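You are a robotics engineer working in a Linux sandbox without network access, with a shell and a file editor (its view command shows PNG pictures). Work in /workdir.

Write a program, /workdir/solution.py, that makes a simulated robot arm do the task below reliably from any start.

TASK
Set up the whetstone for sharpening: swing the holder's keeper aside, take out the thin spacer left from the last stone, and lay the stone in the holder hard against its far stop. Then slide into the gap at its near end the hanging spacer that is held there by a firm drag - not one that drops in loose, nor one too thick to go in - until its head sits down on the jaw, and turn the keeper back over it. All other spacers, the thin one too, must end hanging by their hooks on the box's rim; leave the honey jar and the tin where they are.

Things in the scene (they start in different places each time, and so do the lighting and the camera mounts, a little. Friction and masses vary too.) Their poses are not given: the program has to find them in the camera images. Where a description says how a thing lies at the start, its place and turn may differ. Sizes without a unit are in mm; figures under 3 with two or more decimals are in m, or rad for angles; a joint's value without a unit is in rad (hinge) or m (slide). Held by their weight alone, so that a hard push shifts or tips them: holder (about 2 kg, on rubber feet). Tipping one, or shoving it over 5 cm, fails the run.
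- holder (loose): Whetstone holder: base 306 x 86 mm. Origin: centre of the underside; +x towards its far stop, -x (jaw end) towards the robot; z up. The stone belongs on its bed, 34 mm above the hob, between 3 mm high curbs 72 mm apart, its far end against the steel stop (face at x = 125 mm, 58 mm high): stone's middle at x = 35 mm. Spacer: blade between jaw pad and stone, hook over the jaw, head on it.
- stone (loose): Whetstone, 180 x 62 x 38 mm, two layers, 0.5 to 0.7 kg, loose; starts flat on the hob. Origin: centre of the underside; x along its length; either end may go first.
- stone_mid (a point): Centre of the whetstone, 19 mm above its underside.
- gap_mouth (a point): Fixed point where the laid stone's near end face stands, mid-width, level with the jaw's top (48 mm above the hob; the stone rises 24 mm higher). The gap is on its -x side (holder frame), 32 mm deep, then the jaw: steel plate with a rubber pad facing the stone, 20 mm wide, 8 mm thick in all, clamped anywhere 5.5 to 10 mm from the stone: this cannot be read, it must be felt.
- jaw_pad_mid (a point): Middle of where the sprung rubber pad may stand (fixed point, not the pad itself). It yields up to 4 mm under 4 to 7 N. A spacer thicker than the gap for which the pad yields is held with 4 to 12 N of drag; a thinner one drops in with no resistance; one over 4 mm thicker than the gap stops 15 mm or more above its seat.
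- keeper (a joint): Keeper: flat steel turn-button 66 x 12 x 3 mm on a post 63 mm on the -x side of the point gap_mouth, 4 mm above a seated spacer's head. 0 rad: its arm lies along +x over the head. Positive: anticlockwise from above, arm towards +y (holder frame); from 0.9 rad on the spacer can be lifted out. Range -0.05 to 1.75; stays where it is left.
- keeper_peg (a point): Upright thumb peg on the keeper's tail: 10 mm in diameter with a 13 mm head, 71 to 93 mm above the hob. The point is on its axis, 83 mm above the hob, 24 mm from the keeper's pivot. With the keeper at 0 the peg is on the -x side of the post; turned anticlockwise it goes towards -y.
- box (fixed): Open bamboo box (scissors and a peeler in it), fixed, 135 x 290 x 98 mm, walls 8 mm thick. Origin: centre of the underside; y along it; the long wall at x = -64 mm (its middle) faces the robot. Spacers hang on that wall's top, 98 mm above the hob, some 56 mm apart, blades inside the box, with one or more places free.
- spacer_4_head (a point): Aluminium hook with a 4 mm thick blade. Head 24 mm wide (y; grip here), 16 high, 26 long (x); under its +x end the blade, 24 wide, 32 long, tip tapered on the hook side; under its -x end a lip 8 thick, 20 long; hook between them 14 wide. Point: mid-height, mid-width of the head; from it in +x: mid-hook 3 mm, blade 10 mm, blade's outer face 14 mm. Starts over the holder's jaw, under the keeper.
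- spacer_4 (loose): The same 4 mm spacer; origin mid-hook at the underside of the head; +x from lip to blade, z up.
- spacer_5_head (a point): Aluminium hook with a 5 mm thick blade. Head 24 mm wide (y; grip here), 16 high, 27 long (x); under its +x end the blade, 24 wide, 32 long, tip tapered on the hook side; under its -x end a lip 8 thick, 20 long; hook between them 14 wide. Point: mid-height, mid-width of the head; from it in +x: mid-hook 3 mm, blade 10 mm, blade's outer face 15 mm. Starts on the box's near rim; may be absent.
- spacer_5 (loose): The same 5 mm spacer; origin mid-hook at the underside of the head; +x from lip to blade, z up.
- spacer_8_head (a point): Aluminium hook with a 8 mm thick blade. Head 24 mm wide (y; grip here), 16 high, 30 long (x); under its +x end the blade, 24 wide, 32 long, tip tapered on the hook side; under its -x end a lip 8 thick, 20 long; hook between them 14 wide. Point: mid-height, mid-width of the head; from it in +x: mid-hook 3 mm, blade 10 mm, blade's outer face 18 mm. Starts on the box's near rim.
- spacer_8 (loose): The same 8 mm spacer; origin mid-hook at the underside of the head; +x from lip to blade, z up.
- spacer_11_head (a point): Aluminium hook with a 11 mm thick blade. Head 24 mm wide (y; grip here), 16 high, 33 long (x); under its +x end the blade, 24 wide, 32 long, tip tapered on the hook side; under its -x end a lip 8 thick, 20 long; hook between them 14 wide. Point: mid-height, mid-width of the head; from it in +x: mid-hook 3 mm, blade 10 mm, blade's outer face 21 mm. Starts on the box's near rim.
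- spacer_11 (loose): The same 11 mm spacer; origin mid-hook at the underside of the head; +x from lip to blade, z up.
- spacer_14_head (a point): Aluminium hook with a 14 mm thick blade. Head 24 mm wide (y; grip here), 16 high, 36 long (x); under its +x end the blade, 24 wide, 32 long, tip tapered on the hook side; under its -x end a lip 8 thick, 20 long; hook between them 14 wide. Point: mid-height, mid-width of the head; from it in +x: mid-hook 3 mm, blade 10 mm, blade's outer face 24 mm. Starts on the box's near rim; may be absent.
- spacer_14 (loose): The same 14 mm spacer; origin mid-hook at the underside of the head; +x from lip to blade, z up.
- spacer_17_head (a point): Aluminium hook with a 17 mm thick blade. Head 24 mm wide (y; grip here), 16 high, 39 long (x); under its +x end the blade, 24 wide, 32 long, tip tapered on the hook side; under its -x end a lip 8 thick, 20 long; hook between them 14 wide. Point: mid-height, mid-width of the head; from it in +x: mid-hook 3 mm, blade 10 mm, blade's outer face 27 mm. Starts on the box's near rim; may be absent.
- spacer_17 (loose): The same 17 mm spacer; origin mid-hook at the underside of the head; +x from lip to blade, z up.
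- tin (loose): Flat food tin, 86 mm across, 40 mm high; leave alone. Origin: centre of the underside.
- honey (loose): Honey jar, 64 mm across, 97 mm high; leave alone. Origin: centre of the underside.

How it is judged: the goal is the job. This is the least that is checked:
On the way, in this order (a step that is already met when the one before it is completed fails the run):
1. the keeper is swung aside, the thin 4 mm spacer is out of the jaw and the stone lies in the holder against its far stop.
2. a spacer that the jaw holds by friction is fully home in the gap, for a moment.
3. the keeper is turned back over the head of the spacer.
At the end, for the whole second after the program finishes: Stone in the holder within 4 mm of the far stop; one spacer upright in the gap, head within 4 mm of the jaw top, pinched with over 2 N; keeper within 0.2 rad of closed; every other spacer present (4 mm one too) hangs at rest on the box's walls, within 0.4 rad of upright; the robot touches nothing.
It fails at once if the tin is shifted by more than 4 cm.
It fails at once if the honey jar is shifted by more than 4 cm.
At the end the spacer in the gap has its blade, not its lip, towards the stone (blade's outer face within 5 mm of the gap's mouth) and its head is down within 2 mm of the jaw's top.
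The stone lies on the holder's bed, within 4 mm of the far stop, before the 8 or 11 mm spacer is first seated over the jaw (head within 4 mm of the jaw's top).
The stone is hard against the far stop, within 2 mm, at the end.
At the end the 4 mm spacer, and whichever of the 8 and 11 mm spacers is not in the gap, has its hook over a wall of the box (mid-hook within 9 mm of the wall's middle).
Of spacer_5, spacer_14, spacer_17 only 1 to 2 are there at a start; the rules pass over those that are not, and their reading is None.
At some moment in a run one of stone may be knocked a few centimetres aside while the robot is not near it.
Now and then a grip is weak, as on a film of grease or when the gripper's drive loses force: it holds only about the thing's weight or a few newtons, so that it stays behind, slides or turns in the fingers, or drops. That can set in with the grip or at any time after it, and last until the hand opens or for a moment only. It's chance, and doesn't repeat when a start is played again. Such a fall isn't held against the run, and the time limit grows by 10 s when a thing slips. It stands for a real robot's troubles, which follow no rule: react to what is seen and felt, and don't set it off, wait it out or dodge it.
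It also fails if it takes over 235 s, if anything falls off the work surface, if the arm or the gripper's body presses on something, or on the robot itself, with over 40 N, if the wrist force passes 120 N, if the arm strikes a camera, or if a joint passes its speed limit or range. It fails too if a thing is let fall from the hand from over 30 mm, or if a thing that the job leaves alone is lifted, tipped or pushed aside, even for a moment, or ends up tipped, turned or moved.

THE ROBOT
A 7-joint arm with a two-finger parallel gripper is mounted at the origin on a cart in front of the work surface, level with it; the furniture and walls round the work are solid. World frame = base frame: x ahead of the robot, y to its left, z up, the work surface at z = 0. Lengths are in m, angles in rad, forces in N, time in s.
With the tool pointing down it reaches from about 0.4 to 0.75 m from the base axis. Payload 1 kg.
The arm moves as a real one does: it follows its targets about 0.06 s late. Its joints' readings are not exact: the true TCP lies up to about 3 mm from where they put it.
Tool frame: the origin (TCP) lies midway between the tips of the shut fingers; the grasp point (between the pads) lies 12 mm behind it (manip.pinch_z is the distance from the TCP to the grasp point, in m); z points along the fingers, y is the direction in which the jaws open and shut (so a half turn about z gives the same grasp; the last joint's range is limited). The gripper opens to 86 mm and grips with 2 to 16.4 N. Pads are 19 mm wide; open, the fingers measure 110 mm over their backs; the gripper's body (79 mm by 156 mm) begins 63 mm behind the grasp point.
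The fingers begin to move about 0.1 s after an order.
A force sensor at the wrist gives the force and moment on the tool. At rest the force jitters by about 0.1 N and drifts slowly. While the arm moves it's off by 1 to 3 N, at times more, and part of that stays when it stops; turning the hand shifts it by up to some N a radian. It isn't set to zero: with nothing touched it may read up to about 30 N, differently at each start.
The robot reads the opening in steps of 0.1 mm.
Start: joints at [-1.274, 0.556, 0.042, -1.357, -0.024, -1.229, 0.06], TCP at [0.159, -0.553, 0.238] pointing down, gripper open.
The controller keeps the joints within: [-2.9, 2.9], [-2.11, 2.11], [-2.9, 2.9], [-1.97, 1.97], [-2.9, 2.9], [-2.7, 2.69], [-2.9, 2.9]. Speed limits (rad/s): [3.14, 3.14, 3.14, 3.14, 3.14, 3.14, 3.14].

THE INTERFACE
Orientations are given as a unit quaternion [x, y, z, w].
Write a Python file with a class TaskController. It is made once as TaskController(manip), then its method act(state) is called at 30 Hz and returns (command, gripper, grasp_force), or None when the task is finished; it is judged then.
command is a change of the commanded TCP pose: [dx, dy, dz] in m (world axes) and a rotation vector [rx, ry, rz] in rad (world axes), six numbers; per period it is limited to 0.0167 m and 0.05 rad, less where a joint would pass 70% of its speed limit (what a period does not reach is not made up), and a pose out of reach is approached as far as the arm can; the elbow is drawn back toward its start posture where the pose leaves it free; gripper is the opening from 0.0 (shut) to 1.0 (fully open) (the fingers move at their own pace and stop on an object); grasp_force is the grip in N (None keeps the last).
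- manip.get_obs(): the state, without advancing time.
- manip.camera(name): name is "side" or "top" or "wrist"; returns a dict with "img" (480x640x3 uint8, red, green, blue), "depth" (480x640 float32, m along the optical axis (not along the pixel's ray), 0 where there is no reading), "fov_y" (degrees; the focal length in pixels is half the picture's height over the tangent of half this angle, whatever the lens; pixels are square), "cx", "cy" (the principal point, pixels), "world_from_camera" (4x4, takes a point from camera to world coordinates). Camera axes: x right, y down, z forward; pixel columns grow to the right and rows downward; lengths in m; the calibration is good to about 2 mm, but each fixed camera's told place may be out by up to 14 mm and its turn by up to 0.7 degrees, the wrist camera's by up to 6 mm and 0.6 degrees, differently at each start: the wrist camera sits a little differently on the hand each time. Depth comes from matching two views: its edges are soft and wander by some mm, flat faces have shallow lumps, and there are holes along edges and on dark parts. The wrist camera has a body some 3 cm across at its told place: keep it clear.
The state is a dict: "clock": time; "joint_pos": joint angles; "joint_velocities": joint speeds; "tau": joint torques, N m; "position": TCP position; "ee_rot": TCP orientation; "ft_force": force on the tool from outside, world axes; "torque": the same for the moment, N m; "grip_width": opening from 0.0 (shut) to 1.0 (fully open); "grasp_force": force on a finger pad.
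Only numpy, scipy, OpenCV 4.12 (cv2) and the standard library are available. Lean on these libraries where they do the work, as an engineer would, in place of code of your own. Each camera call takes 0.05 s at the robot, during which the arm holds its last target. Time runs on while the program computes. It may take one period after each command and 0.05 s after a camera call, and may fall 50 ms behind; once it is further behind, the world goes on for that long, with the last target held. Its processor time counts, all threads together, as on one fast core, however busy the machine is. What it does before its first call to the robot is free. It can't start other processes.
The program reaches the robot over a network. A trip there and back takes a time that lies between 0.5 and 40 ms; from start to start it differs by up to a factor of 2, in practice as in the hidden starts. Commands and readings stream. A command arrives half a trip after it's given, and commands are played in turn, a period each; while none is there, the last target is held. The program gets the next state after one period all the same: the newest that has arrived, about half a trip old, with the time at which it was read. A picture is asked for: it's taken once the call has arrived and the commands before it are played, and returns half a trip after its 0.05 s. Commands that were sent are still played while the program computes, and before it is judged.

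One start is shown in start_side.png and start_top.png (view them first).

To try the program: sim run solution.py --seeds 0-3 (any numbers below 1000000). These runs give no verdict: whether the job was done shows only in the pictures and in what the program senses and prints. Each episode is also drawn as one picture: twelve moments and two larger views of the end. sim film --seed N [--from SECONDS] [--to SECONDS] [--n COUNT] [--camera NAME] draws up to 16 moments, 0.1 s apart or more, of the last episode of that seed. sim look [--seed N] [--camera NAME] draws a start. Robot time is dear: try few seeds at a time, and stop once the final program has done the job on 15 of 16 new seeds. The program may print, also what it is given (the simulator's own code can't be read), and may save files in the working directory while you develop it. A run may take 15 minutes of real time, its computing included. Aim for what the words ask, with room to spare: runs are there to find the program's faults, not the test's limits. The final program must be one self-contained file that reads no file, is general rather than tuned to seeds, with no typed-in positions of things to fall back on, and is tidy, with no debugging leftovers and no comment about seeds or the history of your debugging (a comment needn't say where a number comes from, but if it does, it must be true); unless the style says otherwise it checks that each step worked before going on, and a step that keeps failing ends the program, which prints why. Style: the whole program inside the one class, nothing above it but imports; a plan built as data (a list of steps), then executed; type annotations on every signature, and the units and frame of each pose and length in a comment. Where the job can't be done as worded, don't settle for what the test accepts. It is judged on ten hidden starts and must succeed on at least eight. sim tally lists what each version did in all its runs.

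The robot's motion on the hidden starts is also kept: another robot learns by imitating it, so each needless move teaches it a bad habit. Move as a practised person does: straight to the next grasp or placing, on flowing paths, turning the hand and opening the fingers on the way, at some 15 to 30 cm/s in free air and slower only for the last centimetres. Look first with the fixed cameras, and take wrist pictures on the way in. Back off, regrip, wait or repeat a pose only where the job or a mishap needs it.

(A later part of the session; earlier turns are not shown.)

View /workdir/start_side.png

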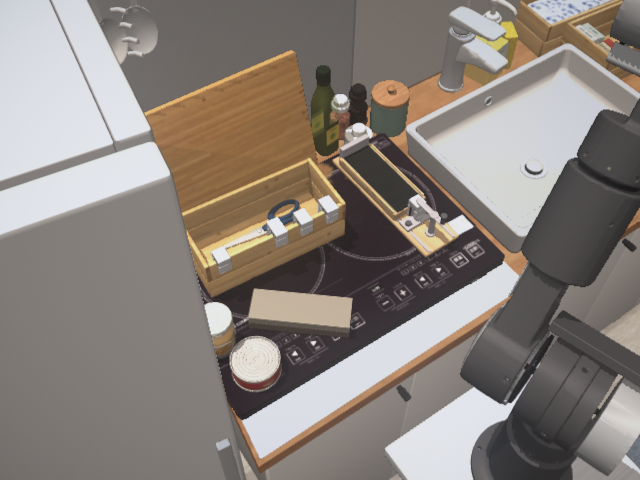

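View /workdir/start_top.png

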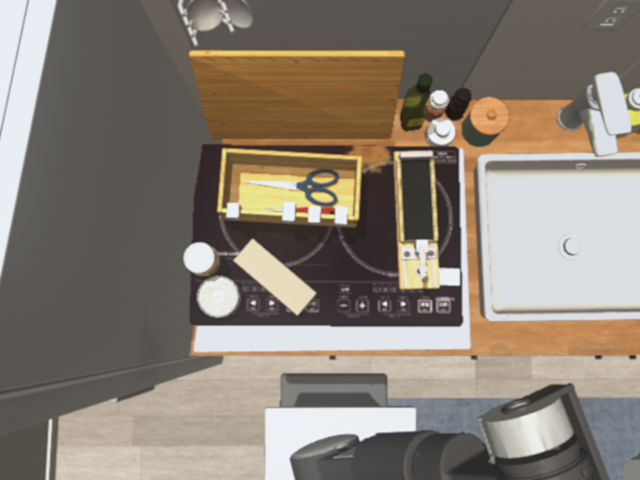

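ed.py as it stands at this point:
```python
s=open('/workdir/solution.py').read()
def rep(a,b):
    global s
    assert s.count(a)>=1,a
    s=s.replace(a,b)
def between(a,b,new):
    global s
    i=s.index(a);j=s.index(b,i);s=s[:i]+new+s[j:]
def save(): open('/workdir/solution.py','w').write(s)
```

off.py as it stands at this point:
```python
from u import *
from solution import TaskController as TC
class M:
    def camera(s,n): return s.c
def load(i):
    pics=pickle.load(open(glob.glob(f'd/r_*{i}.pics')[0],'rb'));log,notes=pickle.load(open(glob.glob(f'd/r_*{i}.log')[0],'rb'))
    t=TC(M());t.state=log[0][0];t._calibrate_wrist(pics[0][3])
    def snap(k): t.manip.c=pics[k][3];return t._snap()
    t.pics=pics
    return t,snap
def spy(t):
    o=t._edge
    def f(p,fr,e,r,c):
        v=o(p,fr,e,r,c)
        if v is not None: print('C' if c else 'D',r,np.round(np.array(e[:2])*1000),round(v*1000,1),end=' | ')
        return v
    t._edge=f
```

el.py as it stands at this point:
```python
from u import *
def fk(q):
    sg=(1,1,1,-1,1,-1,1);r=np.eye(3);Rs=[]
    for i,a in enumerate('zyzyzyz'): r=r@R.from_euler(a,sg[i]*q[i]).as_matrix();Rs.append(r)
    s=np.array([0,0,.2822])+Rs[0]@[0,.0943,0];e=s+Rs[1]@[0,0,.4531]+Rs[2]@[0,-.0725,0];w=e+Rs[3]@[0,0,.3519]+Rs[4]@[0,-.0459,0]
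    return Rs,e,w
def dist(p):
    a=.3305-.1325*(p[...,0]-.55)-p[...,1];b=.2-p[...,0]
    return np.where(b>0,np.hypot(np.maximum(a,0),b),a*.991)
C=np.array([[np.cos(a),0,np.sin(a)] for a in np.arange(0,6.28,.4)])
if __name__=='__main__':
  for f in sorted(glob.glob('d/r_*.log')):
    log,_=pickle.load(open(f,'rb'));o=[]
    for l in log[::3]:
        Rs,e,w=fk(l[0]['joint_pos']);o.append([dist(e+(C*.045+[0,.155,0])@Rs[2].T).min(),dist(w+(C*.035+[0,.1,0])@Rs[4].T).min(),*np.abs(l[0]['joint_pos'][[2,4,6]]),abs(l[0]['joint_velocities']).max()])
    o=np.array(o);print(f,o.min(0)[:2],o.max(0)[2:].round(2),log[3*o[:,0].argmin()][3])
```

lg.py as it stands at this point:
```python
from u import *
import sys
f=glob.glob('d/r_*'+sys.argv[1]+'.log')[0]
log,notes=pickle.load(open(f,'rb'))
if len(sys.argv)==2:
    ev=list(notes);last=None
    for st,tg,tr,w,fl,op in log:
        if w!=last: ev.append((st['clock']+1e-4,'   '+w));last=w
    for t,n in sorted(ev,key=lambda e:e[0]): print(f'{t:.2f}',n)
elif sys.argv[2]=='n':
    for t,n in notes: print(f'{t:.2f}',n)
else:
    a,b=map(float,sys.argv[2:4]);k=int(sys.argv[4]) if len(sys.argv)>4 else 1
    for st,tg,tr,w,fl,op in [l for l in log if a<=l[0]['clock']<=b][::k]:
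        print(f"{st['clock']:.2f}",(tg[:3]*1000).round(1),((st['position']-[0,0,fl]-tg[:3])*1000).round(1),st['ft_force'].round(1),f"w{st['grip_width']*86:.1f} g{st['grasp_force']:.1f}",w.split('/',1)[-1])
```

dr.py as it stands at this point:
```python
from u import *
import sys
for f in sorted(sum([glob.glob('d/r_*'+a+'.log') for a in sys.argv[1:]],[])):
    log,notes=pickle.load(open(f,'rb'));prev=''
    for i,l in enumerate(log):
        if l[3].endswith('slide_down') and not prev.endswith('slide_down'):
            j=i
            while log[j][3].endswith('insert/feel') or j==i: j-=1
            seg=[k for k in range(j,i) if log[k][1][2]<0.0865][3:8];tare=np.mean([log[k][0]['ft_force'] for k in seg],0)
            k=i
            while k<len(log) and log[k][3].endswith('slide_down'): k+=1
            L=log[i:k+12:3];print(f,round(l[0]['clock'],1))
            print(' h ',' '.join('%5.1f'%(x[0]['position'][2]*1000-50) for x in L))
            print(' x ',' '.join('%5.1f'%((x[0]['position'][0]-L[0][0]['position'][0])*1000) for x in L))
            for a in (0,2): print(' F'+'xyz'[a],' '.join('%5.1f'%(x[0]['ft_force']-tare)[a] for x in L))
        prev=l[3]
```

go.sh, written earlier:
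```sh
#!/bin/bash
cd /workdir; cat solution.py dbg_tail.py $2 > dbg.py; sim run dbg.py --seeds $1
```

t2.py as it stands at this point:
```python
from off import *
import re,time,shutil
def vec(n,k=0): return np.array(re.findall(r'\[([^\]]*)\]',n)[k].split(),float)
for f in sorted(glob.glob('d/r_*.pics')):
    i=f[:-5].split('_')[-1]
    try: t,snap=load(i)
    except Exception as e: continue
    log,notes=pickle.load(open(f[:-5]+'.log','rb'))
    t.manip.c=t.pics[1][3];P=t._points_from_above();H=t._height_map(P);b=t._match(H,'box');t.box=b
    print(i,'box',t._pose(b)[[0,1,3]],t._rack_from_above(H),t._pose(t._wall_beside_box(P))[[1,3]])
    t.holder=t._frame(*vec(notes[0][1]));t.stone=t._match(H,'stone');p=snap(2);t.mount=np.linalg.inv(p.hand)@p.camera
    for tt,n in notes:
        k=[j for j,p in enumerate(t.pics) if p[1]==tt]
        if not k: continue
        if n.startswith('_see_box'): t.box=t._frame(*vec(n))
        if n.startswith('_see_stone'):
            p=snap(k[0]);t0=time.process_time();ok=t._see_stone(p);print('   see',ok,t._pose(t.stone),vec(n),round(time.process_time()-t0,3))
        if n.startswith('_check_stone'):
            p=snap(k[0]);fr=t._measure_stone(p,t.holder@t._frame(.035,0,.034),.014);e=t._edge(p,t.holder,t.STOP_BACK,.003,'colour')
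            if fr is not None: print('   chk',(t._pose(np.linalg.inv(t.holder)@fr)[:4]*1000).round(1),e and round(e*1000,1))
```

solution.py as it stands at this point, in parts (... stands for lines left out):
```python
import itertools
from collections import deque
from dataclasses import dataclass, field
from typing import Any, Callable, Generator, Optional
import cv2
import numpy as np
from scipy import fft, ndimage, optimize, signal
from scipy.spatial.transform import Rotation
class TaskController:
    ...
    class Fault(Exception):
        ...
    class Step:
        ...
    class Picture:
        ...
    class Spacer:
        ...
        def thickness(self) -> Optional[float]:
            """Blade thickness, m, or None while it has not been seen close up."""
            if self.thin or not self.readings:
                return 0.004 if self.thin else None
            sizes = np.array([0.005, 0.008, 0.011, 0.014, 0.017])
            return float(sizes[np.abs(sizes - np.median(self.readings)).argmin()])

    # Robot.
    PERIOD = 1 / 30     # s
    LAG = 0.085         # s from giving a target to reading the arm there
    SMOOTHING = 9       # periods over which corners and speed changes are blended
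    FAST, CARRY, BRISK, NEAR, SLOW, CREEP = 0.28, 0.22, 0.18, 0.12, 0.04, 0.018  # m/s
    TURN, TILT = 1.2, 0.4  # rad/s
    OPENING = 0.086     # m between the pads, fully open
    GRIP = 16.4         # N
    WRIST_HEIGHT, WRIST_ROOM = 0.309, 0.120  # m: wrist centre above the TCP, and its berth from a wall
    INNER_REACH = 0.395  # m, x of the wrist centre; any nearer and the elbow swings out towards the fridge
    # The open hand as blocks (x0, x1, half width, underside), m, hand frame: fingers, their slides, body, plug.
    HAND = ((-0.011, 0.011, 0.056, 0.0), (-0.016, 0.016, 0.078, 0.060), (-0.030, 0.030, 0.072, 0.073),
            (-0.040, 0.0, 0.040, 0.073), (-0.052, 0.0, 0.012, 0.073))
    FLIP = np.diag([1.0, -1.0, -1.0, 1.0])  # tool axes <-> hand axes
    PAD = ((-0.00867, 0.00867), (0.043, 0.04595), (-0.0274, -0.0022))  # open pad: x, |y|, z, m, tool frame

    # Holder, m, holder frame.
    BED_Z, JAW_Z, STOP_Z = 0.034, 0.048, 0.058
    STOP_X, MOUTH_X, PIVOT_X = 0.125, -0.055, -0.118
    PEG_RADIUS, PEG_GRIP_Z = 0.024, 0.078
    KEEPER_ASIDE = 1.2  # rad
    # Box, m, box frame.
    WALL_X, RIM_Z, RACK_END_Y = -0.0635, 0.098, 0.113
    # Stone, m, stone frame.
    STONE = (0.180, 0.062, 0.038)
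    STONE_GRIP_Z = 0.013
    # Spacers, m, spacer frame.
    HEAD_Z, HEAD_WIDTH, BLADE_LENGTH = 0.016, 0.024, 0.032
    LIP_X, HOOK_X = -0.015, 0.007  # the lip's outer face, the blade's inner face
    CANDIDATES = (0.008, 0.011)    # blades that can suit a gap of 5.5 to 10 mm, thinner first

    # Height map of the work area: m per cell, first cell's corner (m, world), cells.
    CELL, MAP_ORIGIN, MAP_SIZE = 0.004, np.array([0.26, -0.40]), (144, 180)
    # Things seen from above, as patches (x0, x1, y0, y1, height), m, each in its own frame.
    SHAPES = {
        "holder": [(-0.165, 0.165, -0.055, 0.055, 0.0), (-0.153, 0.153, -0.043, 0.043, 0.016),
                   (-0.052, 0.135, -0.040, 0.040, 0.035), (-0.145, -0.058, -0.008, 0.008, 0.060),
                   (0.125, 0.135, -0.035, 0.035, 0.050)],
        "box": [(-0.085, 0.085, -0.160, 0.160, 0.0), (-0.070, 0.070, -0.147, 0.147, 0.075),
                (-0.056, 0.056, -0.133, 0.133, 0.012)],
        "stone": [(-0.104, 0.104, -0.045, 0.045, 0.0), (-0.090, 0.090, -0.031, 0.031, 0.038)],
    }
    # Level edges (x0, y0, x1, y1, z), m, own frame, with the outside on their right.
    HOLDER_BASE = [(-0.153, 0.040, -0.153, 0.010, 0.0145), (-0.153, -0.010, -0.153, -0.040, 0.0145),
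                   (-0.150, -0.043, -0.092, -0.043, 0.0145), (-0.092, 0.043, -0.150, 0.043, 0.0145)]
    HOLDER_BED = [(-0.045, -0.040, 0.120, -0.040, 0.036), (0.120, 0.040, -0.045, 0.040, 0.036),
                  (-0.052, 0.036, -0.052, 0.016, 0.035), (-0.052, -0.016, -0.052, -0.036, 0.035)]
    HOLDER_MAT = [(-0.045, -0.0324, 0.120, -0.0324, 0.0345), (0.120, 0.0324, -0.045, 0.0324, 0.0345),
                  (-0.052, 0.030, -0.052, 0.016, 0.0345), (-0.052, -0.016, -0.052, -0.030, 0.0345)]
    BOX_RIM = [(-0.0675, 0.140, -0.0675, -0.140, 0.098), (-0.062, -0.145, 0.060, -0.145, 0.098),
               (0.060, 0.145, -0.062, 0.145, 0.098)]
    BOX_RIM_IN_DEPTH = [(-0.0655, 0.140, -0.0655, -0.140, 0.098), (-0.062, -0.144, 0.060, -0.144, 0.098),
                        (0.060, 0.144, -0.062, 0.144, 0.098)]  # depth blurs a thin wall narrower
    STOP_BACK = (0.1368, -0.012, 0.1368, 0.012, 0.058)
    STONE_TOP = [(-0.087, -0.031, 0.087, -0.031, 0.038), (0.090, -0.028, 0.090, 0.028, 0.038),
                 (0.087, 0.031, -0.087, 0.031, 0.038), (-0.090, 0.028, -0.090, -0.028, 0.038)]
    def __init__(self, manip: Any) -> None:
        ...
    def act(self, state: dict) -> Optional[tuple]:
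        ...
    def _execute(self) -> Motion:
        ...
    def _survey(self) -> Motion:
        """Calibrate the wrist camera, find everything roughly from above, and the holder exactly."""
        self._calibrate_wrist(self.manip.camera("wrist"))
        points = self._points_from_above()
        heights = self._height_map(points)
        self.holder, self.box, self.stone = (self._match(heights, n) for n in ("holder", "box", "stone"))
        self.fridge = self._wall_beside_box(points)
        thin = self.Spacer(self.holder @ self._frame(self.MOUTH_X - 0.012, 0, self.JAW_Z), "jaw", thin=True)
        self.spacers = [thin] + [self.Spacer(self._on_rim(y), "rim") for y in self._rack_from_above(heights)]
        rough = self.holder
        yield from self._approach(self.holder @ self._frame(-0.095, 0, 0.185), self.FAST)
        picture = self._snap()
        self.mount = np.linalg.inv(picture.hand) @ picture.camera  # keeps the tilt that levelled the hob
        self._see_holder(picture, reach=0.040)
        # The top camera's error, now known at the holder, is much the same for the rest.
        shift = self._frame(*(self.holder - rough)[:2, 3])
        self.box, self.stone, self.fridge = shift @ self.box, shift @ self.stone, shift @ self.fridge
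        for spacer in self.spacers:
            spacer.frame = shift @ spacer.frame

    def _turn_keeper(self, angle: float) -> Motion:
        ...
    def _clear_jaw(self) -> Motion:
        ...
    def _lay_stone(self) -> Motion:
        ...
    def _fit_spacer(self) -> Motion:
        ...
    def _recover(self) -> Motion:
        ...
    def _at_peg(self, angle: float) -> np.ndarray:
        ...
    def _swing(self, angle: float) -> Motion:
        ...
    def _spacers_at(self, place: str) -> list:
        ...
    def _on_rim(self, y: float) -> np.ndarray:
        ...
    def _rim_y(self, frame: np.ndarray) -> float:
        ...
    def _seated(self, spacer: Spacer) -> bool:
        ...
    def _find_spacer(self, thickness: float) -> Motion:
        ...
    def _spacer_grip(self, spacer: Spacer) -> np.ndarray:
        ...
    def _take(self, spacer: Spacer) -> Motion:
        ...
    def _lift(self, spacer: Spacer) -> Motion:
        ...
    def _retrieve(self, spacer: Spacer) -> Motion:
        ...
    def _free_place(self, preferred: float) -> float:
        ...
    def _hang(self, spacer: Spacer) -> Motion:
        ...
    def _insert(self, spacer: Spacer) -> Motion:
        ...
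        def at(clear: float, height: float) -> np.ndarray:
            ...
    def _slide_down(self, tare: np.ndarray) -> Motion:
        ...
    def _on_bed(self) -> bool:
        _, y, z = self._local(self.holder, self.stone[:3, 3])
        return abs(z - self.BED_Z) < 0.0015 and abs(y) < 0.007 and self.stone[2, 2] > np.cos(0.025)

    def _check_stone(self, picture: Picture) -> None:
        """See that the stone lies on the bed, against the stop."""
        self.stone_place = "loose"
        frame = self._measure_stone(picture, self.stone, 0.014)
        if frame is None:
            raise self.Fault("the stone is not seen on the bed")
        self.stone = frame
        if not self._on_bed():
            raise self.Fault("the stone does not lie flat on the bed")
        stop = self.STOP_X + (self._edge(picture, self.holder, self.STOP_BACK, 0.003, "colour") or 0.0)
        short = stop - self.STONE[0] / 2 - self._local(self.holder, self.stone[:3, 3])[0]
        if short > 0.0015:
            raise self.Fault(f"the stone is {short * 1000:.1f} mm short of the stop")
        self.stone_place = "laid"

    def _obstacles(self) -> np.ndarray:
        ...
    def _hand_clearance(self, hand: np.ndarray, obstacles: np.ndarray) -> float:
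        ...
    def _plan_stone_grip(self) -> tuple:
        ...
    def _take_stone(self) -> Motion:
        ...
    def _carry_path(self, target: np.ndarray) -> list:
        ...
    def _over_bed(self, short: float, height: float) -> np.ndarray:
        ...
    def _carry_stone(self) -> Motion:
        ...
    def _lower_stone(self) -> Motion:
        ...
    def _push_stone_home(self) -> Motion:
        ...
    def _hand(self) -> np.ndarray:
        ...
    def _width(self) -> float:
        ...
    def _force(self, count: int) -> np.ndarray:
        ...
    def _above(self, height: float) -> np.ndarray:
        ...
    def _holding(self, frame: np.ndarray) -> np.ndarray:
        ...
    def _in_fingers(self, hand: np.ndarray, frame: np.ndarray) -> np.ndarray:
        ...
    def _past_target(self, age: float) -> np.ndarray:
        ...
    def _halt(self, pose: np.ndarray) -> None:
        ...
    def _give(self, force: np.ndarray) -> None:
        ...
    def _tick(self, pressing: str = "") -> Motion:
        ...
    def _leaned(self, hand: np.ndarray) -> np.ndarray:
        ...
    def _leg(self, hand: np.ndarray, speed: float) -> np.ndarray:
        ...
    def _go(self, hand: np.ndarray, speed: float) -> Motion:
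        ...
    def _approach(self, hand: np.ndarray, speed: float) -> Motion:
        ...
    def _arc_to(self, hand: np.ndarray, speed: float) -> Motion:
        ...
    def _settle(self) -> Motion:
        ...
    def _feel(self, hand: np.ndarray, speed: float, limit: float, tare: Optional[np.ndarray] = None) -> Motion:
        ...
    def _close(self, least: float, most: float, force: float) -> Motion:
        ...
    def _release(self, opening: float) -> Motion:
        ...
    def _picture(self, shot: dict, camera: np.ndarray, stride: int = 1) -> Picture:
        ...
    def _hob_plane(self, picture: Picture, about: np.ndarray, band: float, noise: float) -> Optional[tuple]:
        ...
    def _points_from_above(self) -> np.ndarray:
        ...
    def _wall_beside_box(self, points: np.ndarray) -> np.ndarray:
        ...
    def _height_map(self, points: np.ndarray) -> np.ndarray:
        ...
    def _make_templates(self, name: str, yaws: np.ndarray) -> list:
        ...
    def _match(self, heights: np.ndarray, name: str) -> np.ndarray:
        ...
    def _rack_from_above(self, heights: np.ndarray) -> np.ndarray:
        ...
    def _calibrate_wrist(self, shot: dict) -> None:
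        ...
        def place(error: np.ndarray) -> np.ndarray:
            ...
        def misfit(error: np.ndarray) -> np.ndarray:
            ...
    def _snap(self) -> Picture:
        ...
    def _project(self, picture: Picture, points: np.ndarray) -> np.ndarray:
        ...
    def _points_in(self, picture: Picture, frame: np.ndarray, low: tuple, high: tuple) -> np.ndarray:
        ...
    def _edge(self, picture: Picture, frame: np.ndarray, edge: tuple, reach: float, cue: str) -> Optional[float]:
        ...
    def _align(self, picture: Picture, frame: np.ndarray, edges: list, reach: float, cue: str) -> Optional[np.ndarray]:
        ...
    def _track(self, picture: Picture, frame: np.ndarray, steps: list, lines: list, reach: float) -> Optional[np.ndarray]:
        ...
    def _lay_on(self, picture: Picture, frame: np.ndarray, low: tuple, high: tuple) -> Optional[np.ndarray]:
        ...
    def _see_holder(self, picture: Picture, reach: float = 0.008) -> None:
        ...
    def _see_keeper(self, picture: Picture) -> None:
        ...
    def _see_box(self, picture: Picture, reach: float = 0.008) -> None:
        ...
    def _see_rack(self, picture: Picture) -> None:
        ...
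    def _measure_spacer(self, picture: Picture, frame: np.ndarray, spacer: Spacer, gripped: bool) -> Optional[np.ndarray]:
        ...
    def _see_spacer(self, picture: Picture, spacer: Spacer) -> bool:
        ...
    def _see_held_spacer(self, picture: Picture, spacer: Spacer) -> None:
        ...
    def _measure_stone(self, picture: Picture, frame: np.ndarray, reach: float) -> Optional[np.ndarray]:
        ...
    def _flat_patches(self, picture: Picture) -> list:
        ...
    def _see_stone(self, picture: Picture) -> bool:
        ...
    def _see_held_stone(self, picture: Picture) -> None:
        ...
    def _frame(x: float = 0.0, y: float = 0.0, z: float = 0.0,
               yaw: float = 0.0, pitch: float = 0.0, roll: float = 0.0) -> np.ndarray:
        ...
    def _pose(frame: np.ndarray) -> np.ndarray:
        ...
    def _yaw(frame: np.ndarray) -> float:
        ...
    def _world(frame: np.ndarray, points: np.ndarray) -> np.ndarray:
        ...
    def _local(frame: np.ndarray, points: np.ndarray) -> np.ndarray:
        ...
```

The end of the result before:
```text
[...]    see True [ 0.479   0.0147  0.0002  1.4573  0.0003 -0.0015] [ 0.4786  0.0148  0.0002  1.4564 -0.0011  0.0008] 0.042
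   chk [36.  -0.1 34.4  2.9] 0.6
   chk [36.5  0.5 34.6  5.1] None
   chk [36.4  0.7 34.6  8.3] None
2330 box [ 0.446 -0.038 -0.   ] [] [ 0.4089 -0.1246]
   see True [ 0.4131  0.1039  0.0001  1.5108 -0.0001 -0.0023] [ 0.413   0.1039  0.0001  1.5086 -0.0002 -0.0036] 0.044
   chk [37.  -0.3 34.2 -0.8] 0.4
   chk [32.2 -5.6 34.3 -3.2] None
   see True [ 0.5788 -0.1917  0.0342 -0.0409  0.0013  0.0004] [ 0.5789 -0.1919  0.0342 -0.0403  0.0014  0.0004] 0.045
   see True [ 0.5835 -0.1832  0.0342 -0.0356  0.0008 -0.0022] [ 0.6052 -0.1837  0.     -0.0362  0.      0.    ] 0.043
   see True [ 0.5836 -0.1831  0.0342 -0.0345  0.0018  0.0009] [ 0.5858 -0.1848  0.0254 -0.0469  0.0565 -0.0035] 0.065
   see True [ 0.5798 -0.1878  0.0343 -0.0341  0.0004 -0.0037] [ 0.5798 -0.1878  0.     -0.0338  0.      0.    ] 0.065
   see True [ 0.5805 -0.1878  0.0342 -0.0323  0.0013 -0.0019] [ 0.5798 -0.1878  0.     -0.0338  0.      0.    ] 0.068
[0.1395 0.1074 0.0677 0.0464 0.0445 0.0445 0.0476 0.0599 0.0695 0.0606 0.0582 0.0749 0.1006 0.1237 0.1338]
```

```bash
cd /workdir; python3 - <<'E'
from ed import *
rep('''"box": [(-0.085, 0.085, -0.160, 0.160, 0.0), (-0.070, 0.070, -0.147, 0.147, 0.075),
                (-0.056, 0.056, -0.133, 0.133, 0.012)],''','''"box": [(-0.090, 0.090, -0.165, 0.165, 0.0), (-0.072, 0.072, -0.149, 0.149, 0.020),
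                (-0.054, 0.054, -0.132, 0.132, 0.0)],  # the slice of it from 50 to 70 mm up''')
rep('''        self.holder, self.box, self.stone = (self._match(heights, n) for n in ("holder", "box", "stone"))
''','''        self.holder, self.stone = self._match(heights, "holder"), self._match(heights, "stone")
        self.box = self._match(np.clip(heights - 0.050, 0.0, 0.020), "box")
''')
rep("if short > 0.0015:","if short > 0.0009:")
rep("abs(y) < 0.007 and","abs(y) < 0.009 and")
save()
E
cat > t3.py <<'E'
from off import *
tops=[pickle.load(open(f,'rb'))['top'] for f in sorted(glob.glob('d/p0_*'))]
for f in glob.glob('d/r_*.pics')+glob.glob('old/r_*.pics'):
    try: tops.append(pickle.load(open(f,'rb'))[1][3])
    except Exception: pass
t=TC(M());seen=set()
for c in tops:
    k=round(c['world_from_camera'][0,3],6)
    if k in seen: continue
    seen.add(k);t.manip.c=c;H=t._height_map(t._points_from_above());G=np.clip(H-.05,0,.02);t.box=t._match(G,'box')
    from scipy import fft
    o=[]
    for n,A in(('box',G),('holder',H),('stone',H)):
        m=np.min([fft.irfft2(fft.rfft2(A**2)*w-2*fft.rfft2(A)*x)+e for _,w,x,e in t.templates[n]],axis=0);i,j=np.unravel_index(m.argmin(),m.shape);b=m.min();m[max(i-8,0):i+9,max(j-8,0):j+9]=9;o+=[b**.5,m.min()**.5]
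    print(t._pose(t.box)[[0,1,3]],(np.array(o)*1000).round(1),t._pose(t._match(H,'holder'))[[0,1,3]],t._pose(t._match(H,'stone'))[[0,1,3]],t._rack_from_above(H))
E
python3 t3.py
```

```text
[ 0.626  0.106 -0.08 ] [ 5.6  7.9 10.6 14.1  9.2 16.2] [ 0.526 -0.154  0.05 ] [ 0.426   0.082  -1.3816] [-0.01   0.054  0.104]
[0.638 0.046 0.08 ] [ 6.4  8.3 10.  14.1 10.4 16.8] [ 0.558 -0.19  -0.1  ] [ 0.49    0.038  -1.5416] [-0.054  0.054  0.11 ]
[ 0.622  0.114 -0.08 ] [ 6.4  8.5 10.5 13.8  9.4 15.7] [ 0.526 -0.166 -0.1  ] [ 0.418   0.026  -0.9816] [-0.116 -0.056  0.054  0.112]
[ 0.598  0.094 -0.08 ] [ 6.6  8.1 10.2 14.7  9.8 16.3] [ 0.506 -0.178 -0.1  ] [0.438 0.022 1.28 ] [-0.116 -0.062  0.11 ]
[ 0.622  0.146 -0.12 ] [ 6.9  8.1 11.5 14.6  9.9 16.1] [ 0.546 -0.142 -0.05 ] [ 0.43    0.066  -1.4616] [-0.112  0.004  0.052  0.106]
[0.618 0.142 0.08 ] [ 6.4  7.8  9.5 14.4 10.8 16.7] [ 0.546 -0.138  0.1  ] [ 0.426   0.058  -0.2616] [-0.048  0.008  0.056  0.118]
[ 0.63   0.134 -0.   ] [ 6.3  8.1 10.7 13.6 10.4 16.4] [ 0.558 -0.202 -0.1  ] [0.458 0.07  1.12 ] [-0.122 -0.002  0.052]
[ 0.65  0.05 -0.08] [ 6.5  8.4 10.9 14.5 10.1 17.2] [ 0.522 -0.174 -0.1  ] [0.45 0.01 0.88] [-0.112 -0.06   0.056  0.112]
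[ 0.614  0.13  -0.04 ] [ 6.2  8.1 11.8 14.8  9.1 16.3] [ 0.546 -0.146  0.15 ] [0.406 0.046 1.28 ] [-0.11  0.    0.11]
[0.626 0.138 0.04 ] [ 5.9  7.5 10.3 14.8  8.8 17. ] [ 0.558 -0.174 -0.15 ] [0.43 0.09 0.72] [-0.108 -0.06   0.112]
[ 0.63  0.13 -0.  ] [ 6.6  8.3  9.8 14.3  9.4 17. ] [ 0.514 -0.158 -0.05 ] [ 0.442   0.094  -0.7416] [-0.102  0.002  0.054  0.114]
[ 0.61  0.11 -0.12] [ 6.4  7.8  8.8 13.8  9.8 16.4] [ 0.554 -0.17  -0.05 ] [ 0.41    0.066  -1.3816] [-0.112 -0.054  0.   ]
[ 0.638  0.05  -0.08 ] [ 6.   8.4 10.1 14.4 10.1 15.9] [ 0.55  -0.182 -0.1  ] [0.478 0.018 1.52 ] [-0.108 -0.002  0.048]
[0.63  0.114 0.04 ] [ 6.4  8.2  9.9 14.4 10.9 16.3] [ 0.514 -0.19  -0.05 ] [ 0.502  -0.018  -1.3016] [-0.118 -0.058 -0.004]
[ 0.638  0.066 -0.04 ] [ 6.3  8.5 10.8 14.7  9.3 16.2] [ 0.522 -0.174  0.1  ] [0.426 0.098 1.28 ] [-0.108 -0.052 -0.004]
[0.634 0.13  0.08 ] [ 6.6  8.1 11.4 15.2  9.8 17.3] [ 0.534 -0.182  0.1  ] [ 0.434   0.03   -0.8216] [-0.112 -0.068  0.004]
[0.618 0.09  0.08 ] [ 6.2  8.4 11.2 14.8  9.9 16. ] [ 0.526 -0.142 -0.05 ] [ 0.434   0.046  -1.0616] [-0.11   0.06   0.108]
[ 0.638  0.094 -0.   ] [ 6.1  8.2 10.6 14.6  9.4 16.1] [ 0.542 -0.178 -0.05 ] [0.406 0.114 1.52 ] [-0.114 -0.066 -0.006  0.054]
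[0.65  0.134 0.04 ] [ 7.   8.3  9.9 14.1 10.9 17.1] [ 0.558 -0.126 -0.1  ] [0.454 0.078 0.88 ] [-0.11  -0.056  0.002  0.108]
[ 0.658  0.122 -0.   ] [ 6.3  8.1  9.5 14.1 10.6 16.7] [ 0.51  -0.178 -0.1  ] [ 0.422   0.086  -1.0616] [-0.11  -0.002  0.11 ]
```

```bash
cd /workdir; rm old/*; mv d/r_* old; ./go.sh 10-13,17,19-21 | grep -v drawn; python3 el.py; for f in d/r_*.log; do i=${f%.log}; i=${i##*_}; python3 lg.py $i n | grep -E "plan|see_stone" | cut -c1-150; done; python3 dr.py '' 2>/dev/null
```

```text
seed 10: ran (38.16 s)
  peaks (forces smoothed over 0.04 s; joint_speed as a share of its limit): {'wrist_N': 9.62, 'joint_speed': 0.41}
  printed:
    /workdir/d/r_20926_2656
    14.3 s: 'lay the stone against the stop', try 1: the stone slides in the fingers
    8 mm spacer: 7.9 N to enter, 3.6 N of drag
    Done after 36.8 s.
seed 11: ran (93.47 s, 0.74 s of it while the program computed)
  peaks (forces smoothed over 0.04 s; joint_speed as a share of its limit): {'wrist_N': 16.19, 'joint_speed': 0.42}
  printed:
    /workdir/d/r_46953_2658
    8 mm spacer: 1.5 N to enter, 0.6 N of drag
    35.2 s: 'fit the spacer that drags', try 1: the stone is 2.3 mm short of the stop
    44.3 s: 'fit the spacer that drags', try 2: the stone does not lie flat on the bed
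    55.2 s: 'fit the spacer that drags', try 3: the stone is 0.9 mm short of the stop
    69.4 s: 'fit the spacer that drags', try 4: the stone is 0.9 mm short of the stop
    11 mm spacer: 7.1 N to enter, 5.0 N of drag
    Done after 92.1 s.
seed 12: stopped at 15.07 s: the arm or the gripper's body pressed on something with over 40 N (arm upper2 on fridge_c0) (15.07 s)
  peaks (forces smoothed over 0.04 s; joint_speed as a share of its limit): {'wrist_N': 7.22, 'joint_speed': 0.45}
  printed:
    /workdir/d/r_26444_2659
seed 13: ran (47.93 s)
  peaks (forces smoothed over 0.04 s; joint_speed as a share of its limit): {'wrist_N': 13.75, 'joint_speed': 0.4}
  printed:
    /workdir/d/r_16607_2660
    8.4 s: 'hang the thin spacer on the box', try 1: the thing slipped out of the fingers
    8 mm spacer: 0.7 N to enter, 0.0 N of drag
    11 mm spacer: 7.5 N to enter, 5.9 N of drag
    Done after 46.6 s.
seed 17: ran (57.23 s, 0.11 s of it while the program computed)
  peaks (forces smoothed over 0.04 s; joint_speed as a share of its limit): {'wrist_N': 15.8, 'joint_speed': 0.44}
  printed:
    /workdir/d/r_77813_2701
    25.1 s: 'fit the spacer that drags', try 1: the stone is 3.2 mm short of the stop
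    8 mm spacer: 1.8 N to enter, 0.7 N of drag
    11 mm spacer: 10.9 N to enter, 6.0 N of drag
    Done after 55.9 s.
seed 19: ran (50.63 s)
  peaks (forces smoothed over 0.04 s; joint_speed as a share of its limit): {'wrist_N': 17.27, 'joint_speed': 0.48}
  printed:
    /workdir/d/r_26173_2716
    24.6 s: 'fit the spacer that drags', try 1: the stone is 1.1 mm short of the stop
    37.2 s: 'fit the spacer that drags', try 2: the thing slipped out of the fingers
    8 mm spacer: 6.5 N to enter, 5.3 N of drag
    Done after 49.3 s.
seed 20: ran (49.88 s)
  peaks (forces smoothed over 0.04 s; joint_speed as a share of its limit): {'wrist_N': 16.14, 'joint_speed': 0.42}
  printed:
    /workdir/d/r_66814_2719
    20.0 s: 'lay the stone against the stop', try 1: the stone is 3.4 mm short of the stop
    8 mm spacer: 2.0 N to enter, 0.8 N of drag
    11 mm spacer: 10.5 N to enter, 6.6 N of drag
    Done after 48.5 s.
seed 21: ran (60.68 s, 0.06 s of it while the program computed)
  peaks (forces smoothed over 0.04 s; joint_speed as a share of its limit): {'wrist_N': 14.66, 'joint_speed': 0.39}
  printed:
    /workdir/d/r_39960_2735
    8 mm spacer: 0.9 N to enter, 0.2 N of drag
    35.7 s: 'fit the spacer that drags', try 1: the stone is 2.4 mm short of the stop
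    11 mm spacer: 6.8 N to enter, 2.5 N of drag
    Done after 59.4 s.
8 run
d/r_16607_2660.log [0.0671 0.0164] [0.43 0.44 1.42 1.24] lay_stone/take_stone/close
d/r_20926_2656.log [0.0974 0.1197] [0.34 0.25 1.5  1.29] lay_stone/take_stone/feel
d/r_26173_2716.log [0.0527 0.1105] [0.57 0.51 1.2  1.47] lay_stone/take_stone/close
d/r_26444_2659.log [0.0357 0.0835] [0.43 0.42 1.16 1.4 ] lay_stone/take_stone/go
d/r_39960_2735.log [0.0822 0.0165] [0.24 0.22 0.89 1.23] fit_spacer/take/lift/go
d/r_46953_2658.log [0.0772 0.0124] [0.38 0.38 0.95 1.28] fit_spacer/hang/go
d/r_66814_2719.log [0.0752 0.0169] [0.47 0.41 1.44 1.29] fit_spacer/take/lift/go
d/r_77813_2701.log [0.0582 0.0276] [0.57 0.5  1.52 1.37] lay_stone/carry_stone/approach
15.70 _see_stone [ 4.2420e-01  5.7500e-02  4.0000e-04 -1.4751e+00  5.0000e-04  1.5000e-03] fridge [-0.0096  0.4147  0.     -0.144   0.      0.    ]
15.70 plan [ 0.     0.     0.013 -0.     0.     0.   ] [ 0.     0.     0.013 -0.     0.     0.   ] 0.021
12.24 _see_stone [ 4.8960e-01  3.9400e-02  0.0000e+00 -1.4899e+00  2.0000e-04 -4.4000e-03] fridge [-0.011   0.4121  0.     -0.1405  0.      0.    ]
12.24 plan [ 0.    -0.004  0.013 -0.     0.     0.   ] [ 0.    -0.004  0.013 -0.     0.     0.   ] 0.0053
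16.68 _see_stone [ 4.8350e-01  3.8500e-02  1.0000e-04 -1.4917e+00 -2.0000e-04  7.0000e-04] fridge [-0.011   0.4121  0.     -0.1405  0.      0.    ]
16.68 plan [ 0.     0.     0.013  0.     0.    -0.   ] [ 0.     0.     0.013  0.     0.    -0.   ] 0.008
12.47 _see_stone [ 4.4560e-01  9.4500e-02  2.0000e-04 -1.0357e+00  2.0000e-04 -3.8000e-03] fridge [-0.0151  0.4008  0.     -0.1221  0.      0.    ]
12.47 plan [-0.     0.     0.013 -0.     0.     0.   ] [-0.     0.     0.013 -0.     0.     0.   ] 0.0411
29.76 _see_stone [ 0.5306 -0.1966  0.0346 -0.1252  0.0013  0.0008] fridge [-0.0151  0.4008  0.     -0.1221  0.      0.    ]
29.76 plan [ 0.     0.     0.013  0.     0.    -0.   ] [ 0.     0.     0.013  0.     0.    -0.   ] 0.0846
12.55 _see_stone [4.5150e-01 3.4000e-02 2.0000e-04 1.3248e+00 5.0000e-04 1.7000e-03] fridge [-0.0014  0.4068  0.     -0.1367  0.      0.    ]
12.55 plan [ 0.      0.007   0.0184 -0.1281  0.4326 -0.2982] [ 0.     0.024  0.013  0.     0.    -0.   ] 0.0048
11.71 _see_stone [ 4.486e-01 -2.140e-02  1.000e-04 -6.607e-01 -5.000e-04 -2.000e-04] fridge [-0.0072  0.3982  0.     -0.1274  0.      0.    ]
11.71 plan [ 0.     0.     0.013 -0.     0.    -0.   ] [ 0.     0.     0.013 -0.     0.    -0.   ] 0.0193
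41.77 _see_stone [ 0.5788 -0.2013  0.0342 -0.113   0.0007 -0.0041] fridge [-0.0072  0.3982  0.     -0.1274  0.      0.    ]
41.77 plan [0.    0.    0.013 0.    0.    0.   ] [0.    0.    0.013 0.    0.    0.   ] 0.1043
12.16 _see_stone [ 4.257e-01  2.950e-02  3.000e-04 -9.154e-01 -3.000e-04 -9.000e-04] fridge [ 0.0063  0.4003  0.     -0.1251  0.      0.    ]
12.16 plan [-0.     0.     0.013 -0.     0.    -0.   ] [-0.     0.     0.013 -0.     0.    -0.   ] 0.0407
40.50 _see_stone [ 0.5629 -0.164   0.0345 -0.1249  0.0011 -0.0024] fridge [ 0.0063  0.4003  0.     -0.1251  0.      0.    ]
40.50 plan [-0.     0.     0.013  0.     0.     0.   ] [-0.     0.     0.013  0.     0.     0.   ] 0.0559
44.77 _see_stone [ 5.654e-01 -1.630e-01  3.600e-02 -9.940e-02 -1.000e-04  4.990e-02] fridge [ 0.0063  0.4003  0.     -0.1251  0.      0.    ]
44.77 plan [ 0.     0.     0.013 -0.     0.     0.   ] [ 0.     0.     0.013 -0.     0.     0.   ] 0.06
60.49 _see_stone [ 0.565  -0.1659  0.0346 -0.1122  0.0016 -0.0022] fridge [ 0.0063  0.4003  0.     -0.1251  0.      0.    ]
60.49 plan [ 0.     0.     0.013  0.     0.    -0.   ] [ 0.     0.     0.013  0.     0.    -0.   ] 0.058
74.76 _see_stone [ 0.565  -0.1653  0.0345 -0.1077  0.0009  0.0013] fridge [ 0.0063  0.4003  0.     -0.1251  0.      0.    ]
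74.76 plan [-0.     0.     0.013 -0.     0.     0.   ] [-0.     0.     0.013 -0.     0.     0.   ] 0.0576
12.88 _see_stone [ 4.4770e-01  4.4500e-02  3.0000e-04  1.5103e+00  1.0000e-03 -4.0000e-04] fridge [-0.0096  0.4074  0.     -0.1356  0.      0.    ]
12.88 plan [-0.     0.     0.013  0.     0.     0.   ] [-0.     0.     0.013  0.     0.     0.   ] 0.0164
20.57 _see_stone [ 5.579e-01 -1.536e-01  3.480e-02  2.100e-03  1.800e-03  4.000e-04] fridge [-0.0096  0.4074  0.     -0.1356  0.      0.    ]
20.57 plan [0.    0.    0.013 0.    0.    0.   ] [0.    0.    0.013 0.    0.    0.   ] 0.0323
13.00 _see_stone [ 4.1310e-01  1.0390e-01  1.0000e-04  1.5108e+00 -1.0000e-04 -2.3000e-03] fridge [ 0.0047  0.4108  0.     -0.145   0.      0.    ]
13.00 plan [ 0.     0.     0.013 -0.     0.    -0.   ] [ 0.     0.     0.013 -0.     0.    -0.   ] 0.0705
29.30 _see_stone [ 5.789e-01 -1.917e-01  3.420e-02 -4.250e-02  1.300e-03 -4.000e-04] fridge [ 0.0047  0.4108  0.     -0.145   0.      0.    ]
29.30 plan [ 0.     0.     0.013  0.     0.    -0.   ] [ 0.     0.     0.013  0.     0.    -0.   ] 0.0519
d/r_16607_2660.log 29.2
 h   33.1  33.1  32.7  30.1  28.2  27.6  24.6  20.7  17.6  15.2  12.7   9.7   7.0   4.3   1.7  -0.1  -0.8  -0.9  -0.9  -0.5   6.3
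 x    0.0   0.0   0.1  -0.1  -0.3  -0.3  -0.8  -3.0  -2.8  -2.0  -1.0  -1.7  -1.7  -1.8  -1.8  -1.8  -1.8  -1.7  -1.7  -1.9  -2.1
 Fx  -2.2  -3.2  -5.1  -3.3  -1.3  -1.0  -0.4  -0.0  -0.5  -0.2   0.3   0.1   1.2   1.1   1.8   1.3   1.1  -0.4   0.4   4.6   4.1
 Fz   0.4   0.4   2.5   1.5   0.6   0.9   0.7   0.4   0.8  -0.2   0.5   0.0   0.6   0.3   0.9   0.9   6.5  12.3  11.7  -2.4  -2.5
d/r_16607_2660.log 39.8
 h   33.4  33.4  33.1  31.4  29.8  28.4  24.7  21.2  18.6  16.6  13.5  10.1   7.4   4.8   2.8   1.3   0.4  -0.4  -0.5  -0.5  -3.4  -1.2
 x    0.0   0.1   1.0   1.6   1.4   1.4   1.4   0.8   1.4   1.5   1.6   1.7   1.9   1.9   2.1   2.0   1.8   1.8   1.8   1.8  -2.8   0.2
 Fx  -2.0  -3.1  -4.1  -2.5  -1.4  -0.8   0.8   0.8   2.0   1.8   1.1   0.8   0.3  -0.9  -1.7  -1.4  -0.6   0.4  -0.8   0.7  -1.0   1.9
 Fz   0.6   0.5   2.7   1.3   0.7   1.4   0.2   0.7   4.5   7.3   7.1   4.6   5.6   6.2   6.3   6.3   5.9   9.3  13.5  13.3  -1.1   2.3
d/r_20926_2656.log 30.2
 h   37.2  37.2  36.4  33.8  31.7  31.5  30.1  26.1  22.4  20.0  17.3  15.7  12.1   9.2   6.3   4.1   2.0   1.4   1.2  -0.8   0.2
 x    0.0   0.1  -0.0  -0.3  -0.6  -0.6  -0.6  -1.6  -1.9  -1.3  -0.6  -0.6  -0.6  -0.6  -0.6  -0.6  -0.5  -0.4  -0.3  -1.8  -0.4
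 Fx   nan   nan   nan   nan   nan   nan   nan   nan   nan   nan   nan   nan   nan   nan   nan   nan   nan   nan   nan   nan   nan
 Fz   nan   nan   nan   nan   nan   nan   nan   nan   nan   nan   nan   nan   nan   nan   nan   nan   nan   nan   nan   nan   nan
d/r_26173_2716.log 42.7
 h   35.0  34.8  34.4  32.3  30.5  29.6  26.3  23.0  20.3  17.8  15.3  11.5   8.3   5.0   2.6   1.5   0.2   0.0  -2.2  -1.6
 x    0.0   0.0   0.0  -0.3  -0.5  -0.7  -1.3  -1.8  -1.1  -0.5  -0.5  -0.4  -0.4  -0.3  -0.2  -0.1  -0.2   0.0  -0.8  -0.0
 Fx  -2.3  -3.3  -5.2  -2.8  -1.4  -0.6  -0.5   0.4   1.4   2.2   2.1   3.4   1.8  -0.6  -4.0  -4.0  -2.6  -2.9  -0.8   0.8
 Fz   0.9   0.8   2.8   0.7   0.2   0.8   0.4   0.7   1.6   3.9   6.1   2.9   3.3   4.9   6.6   7.3  13.8   4.5   0.2  -0.1
d/r_39960_2735.log 25.6
 h   35.4  35.2  34.5  31.9  29.9  29.7  27.3  23.3  20.0  17.7  14.7  12.0   9.1   6.3   3.6   1.9   0.3   0.0  -0.0  -0.0   0.4   7.6
 x    0.0   0.0  -0.0  -0.3  -0.5  -0.6  -0.9  -2.9  -3.2  -1.8  -2.3  -2.1  -2.1  -2.1  -2.1  -2.0  -1.8  -1.7  -1.7  -1.7  -1.9  -1.8
 Fx  -2.4  -3.3  -5.2  -2.8  -1.2  -0.7  -0.2  -0.6  -0.4   0.3   0.8   0.6   1.5   1.0   1.1   0.7   0.5  -0.9  -2.1  -1.6   1.5   3.6
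 Fz   0.9   0.0   2.5   1.2   0.3   0.4   0.3  -0.1  -0.2  -0.2   0.5   0.2   0.9   0.7   0.6   0.9   0.1   5.1   8.9   8.5  -2.3  -1.7
d/r_39960_2735.log 52.9
 h   37.9  37.9  37.4  35.3  33.3  32.6  29.8  26.0  23.3  21.1  18.8  15.7  12.5   9.3   6.1   3.7   3.5   2.3   2.4   2.0
 x    0.0   0.1   0.3  -0.2  -0.5  -0.6  -0.9  -2.0  -1.4  -0.9  -0.7  -0.8  -0.9  -0.9  -0.8  -0.7  -0.5  -1.3  -0.3  -1.4
 Fx   nan   nan   nan   nan   nan   nan   nan   nan   nan   nan   nan   nan   nan   nan   nan   nan   nan   nan   nan   nan
 Fz   nan   nan   nan   nan   nan   nan   nan   nan   nan   nan   nan   nan   nan   nan   nan   nan   nan   nan   nan   nan
d/r_46953_2658.log 25.8
 h   35.0  34.9  34.1  31.8  30.0  29.6  27.1  23.2  20.0  17.3  14.6  11.8   8.9   6.0   3.2   1.1   0.8   0.7   0.7   3.0
 x    0.0   0.1   0.0  -0.4  -0.6  -0.8  -1.4  -3.1  -3.0  -2.6  -2.3  -2.3  -2.3  -2.3  -2.1  -1.8  -1.7  -1.7  -1.7  -1.9
 Fx   nan   nan   nan   nan   nan   nan   nan   nan   nan   nan   nan   nan   nan   nan   nan   nan   nan   nan   nan   nan
 Fz   nan   nan   nan   nan   nan   nan   nan   nan   nan   nan   nan   nan   nan   nan   nan   nan   nan   nan   nan   nan
d/r_46953_2658.log 85.2
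 h   34.2  34.1  33.5  31.2  29.5  28.8  25.3  22.0  19.3  16.6  13.5  10.3   8.0   5.5   3.3   1.5  -0.0  -0.4  -0.5  -2.2  -1.8  -2.5
 x    0.0   0.1   0.0  -0.2  -0.5  -0.5  -1.1  -1.2  -0.5  -0.4  -0.5  -0.5  -0.5  -0.5  -0.5  -0.5  -0.4  -0.4  -0.4  -2.1  -2.3  -5.6
 Fx  -2.1  -3.2  -4.9  -3.1  -1.2  -1.1   0.2   1.7   2.5   2.0   1.2  -0.1  -1.9  -1.7  -0.4  -0.3   0.2  -0.3  -0.9   0.5   0.8  -0.7
 Fz   0.5   0.9   2.3   0.8   0.5   1.0   0.2   0.9   3.3   6.0   7.3   5.1   6.1   5.5   4.9   4.7   4.5   9.4  13.5   0.5   1.6  -1.0
d/r_66814_2719.log 31.1
 h   32.4  32.4  31.8  29.5  27.6  27.2  24.5  20.6  17.4  15.0  12.3   9.2   6.1   3.0   0.0  -1.2  -1.2  -1.2   0.5
 x    0.0   0.1   0.1  -0.2  -0.4  -0.5  -0.6  -2.5  -2.0  -1.3  -0.6  -0.5  -0.5  -0.4  -0.4  -0.3  -0.3  -0.3  -0.2
 Fx  -2.1  -3.3  -5.2  -2.5  -1.1  -0.7   0.4   0.2   1.4   1.5   2.4   2.2   3.0   2.9   0.3  -2.1  -4.2  -4.3  -2.6
 Fz   0.6   1.0   2.5   2.1   1.1   1.2   0.5   0.4   1.8   2.1   1.8   1.5   1.8   0.9   1.8   7.7   9.6   8.4  -2.7
d/r_66814_2719.log 41.7
 h   34.0  33.8  33.1  30.7  28.7  28.1  25.4  21.8  19.8  16.9  14.5  11.6   8.8   6.1   3.5   1.4   0.0  -0.4  -0.4  -0.4  -2.2  -1.5
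 x    0.0   0.1   0.0  -0.1  -0.3  -0.3  -0.3  -0.3  -0.2  -0.2  -0.2  -0.2  -0.2  -0.2  -0.2  -0.3  -0.3  -0.3  -0.3  -0.3  -3.4  -3.5
 Fx  -2.8  -4.1  -5.0  -2.9  -1.2  -2.0  -0.9   0.4  -0.6  -1.5  -2.0  -1.5  -0.4   0.1  -0.3  -0.6  -1.2  -1.3  -1.9   0.6   0.1   1.4
 Fz   1.1   1.1   2.9   1.4   0.3   1.2   0.3   0.6   7.9   9.4  10.0   7.3   6.3   6.4   6.8   6.2   7.1  10.8  15.2   2.9   0.2   0.6
d/r_77813_2701.log 38.5
 h   36.0  36.0  35.4  32.7  30.6  30.2  28.6  24.5  20.7  18.1  15.4  12.4   9.3   6.4   3.9   2.7   2.4   1.4   0.6   0.6   0.6   0.8   6.4
 x    0.0   0.1   0.0  -0.2  -0.4  -0.5  -0.5  -2.4  -2.8  -2.1  -1.4  -1.1  -1.0  -1.0  -0.9  -0.4  -0.4  -0.4  -0.4  -0.4  -0.5  -1.1  -1.8
 Fx  -2.4  -3.5  -4.9  -2.5  -1.1  -0.7   0.1   0.9   1.2   1.2   1.9   2.1   2.2   1.4   0.4  -0.9  -2.7  -1.7  -0.5  -0.7   0.7   4.6   4.7
 Fz   0.5   0.3   2.9   2.0   0.5   0.6   0.7   0.0   0.4   0.7   1.1   1.0   0.9   0.6  -0.0   0.5   1.8   1.2   4.0   7.0   5.9  -1.2  -2.3
d/r_77813_2701.log 49.0
 h   36.2  36.2  35.3  32.9  30.7  30.4  29.3  25.1  22.1  20.0  16.9  15.1  12.1   9.8   7.1   4.9   3.3   1.9   1.0   0.9   0.9  -2.2  -0.4
 x    0.0   0.1  -0.0  -0.2  -0.5  -0.5  -0.5  -1.3  -0.4  -0.3  -0.4  -0.4  -0.4  -0.5  -0.5  -0.5  -0.5  -0.5  -0.5  -0.5  -0.6  -6.9  -4.4
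 Fx   nan   nan   nan   nan   nan   nan   nan   nan   nan   nan   nan   nan   nan   nan   nan   nan   nan   nan   nan   nan   nan   nan   nan
 Fz   nan   nan   nan   nan   nan   nan   nan   nan   nan   nan   nan   nan   nan   nan   nan   nan   nan   nan   nan   nan   nan   nan   nan
```

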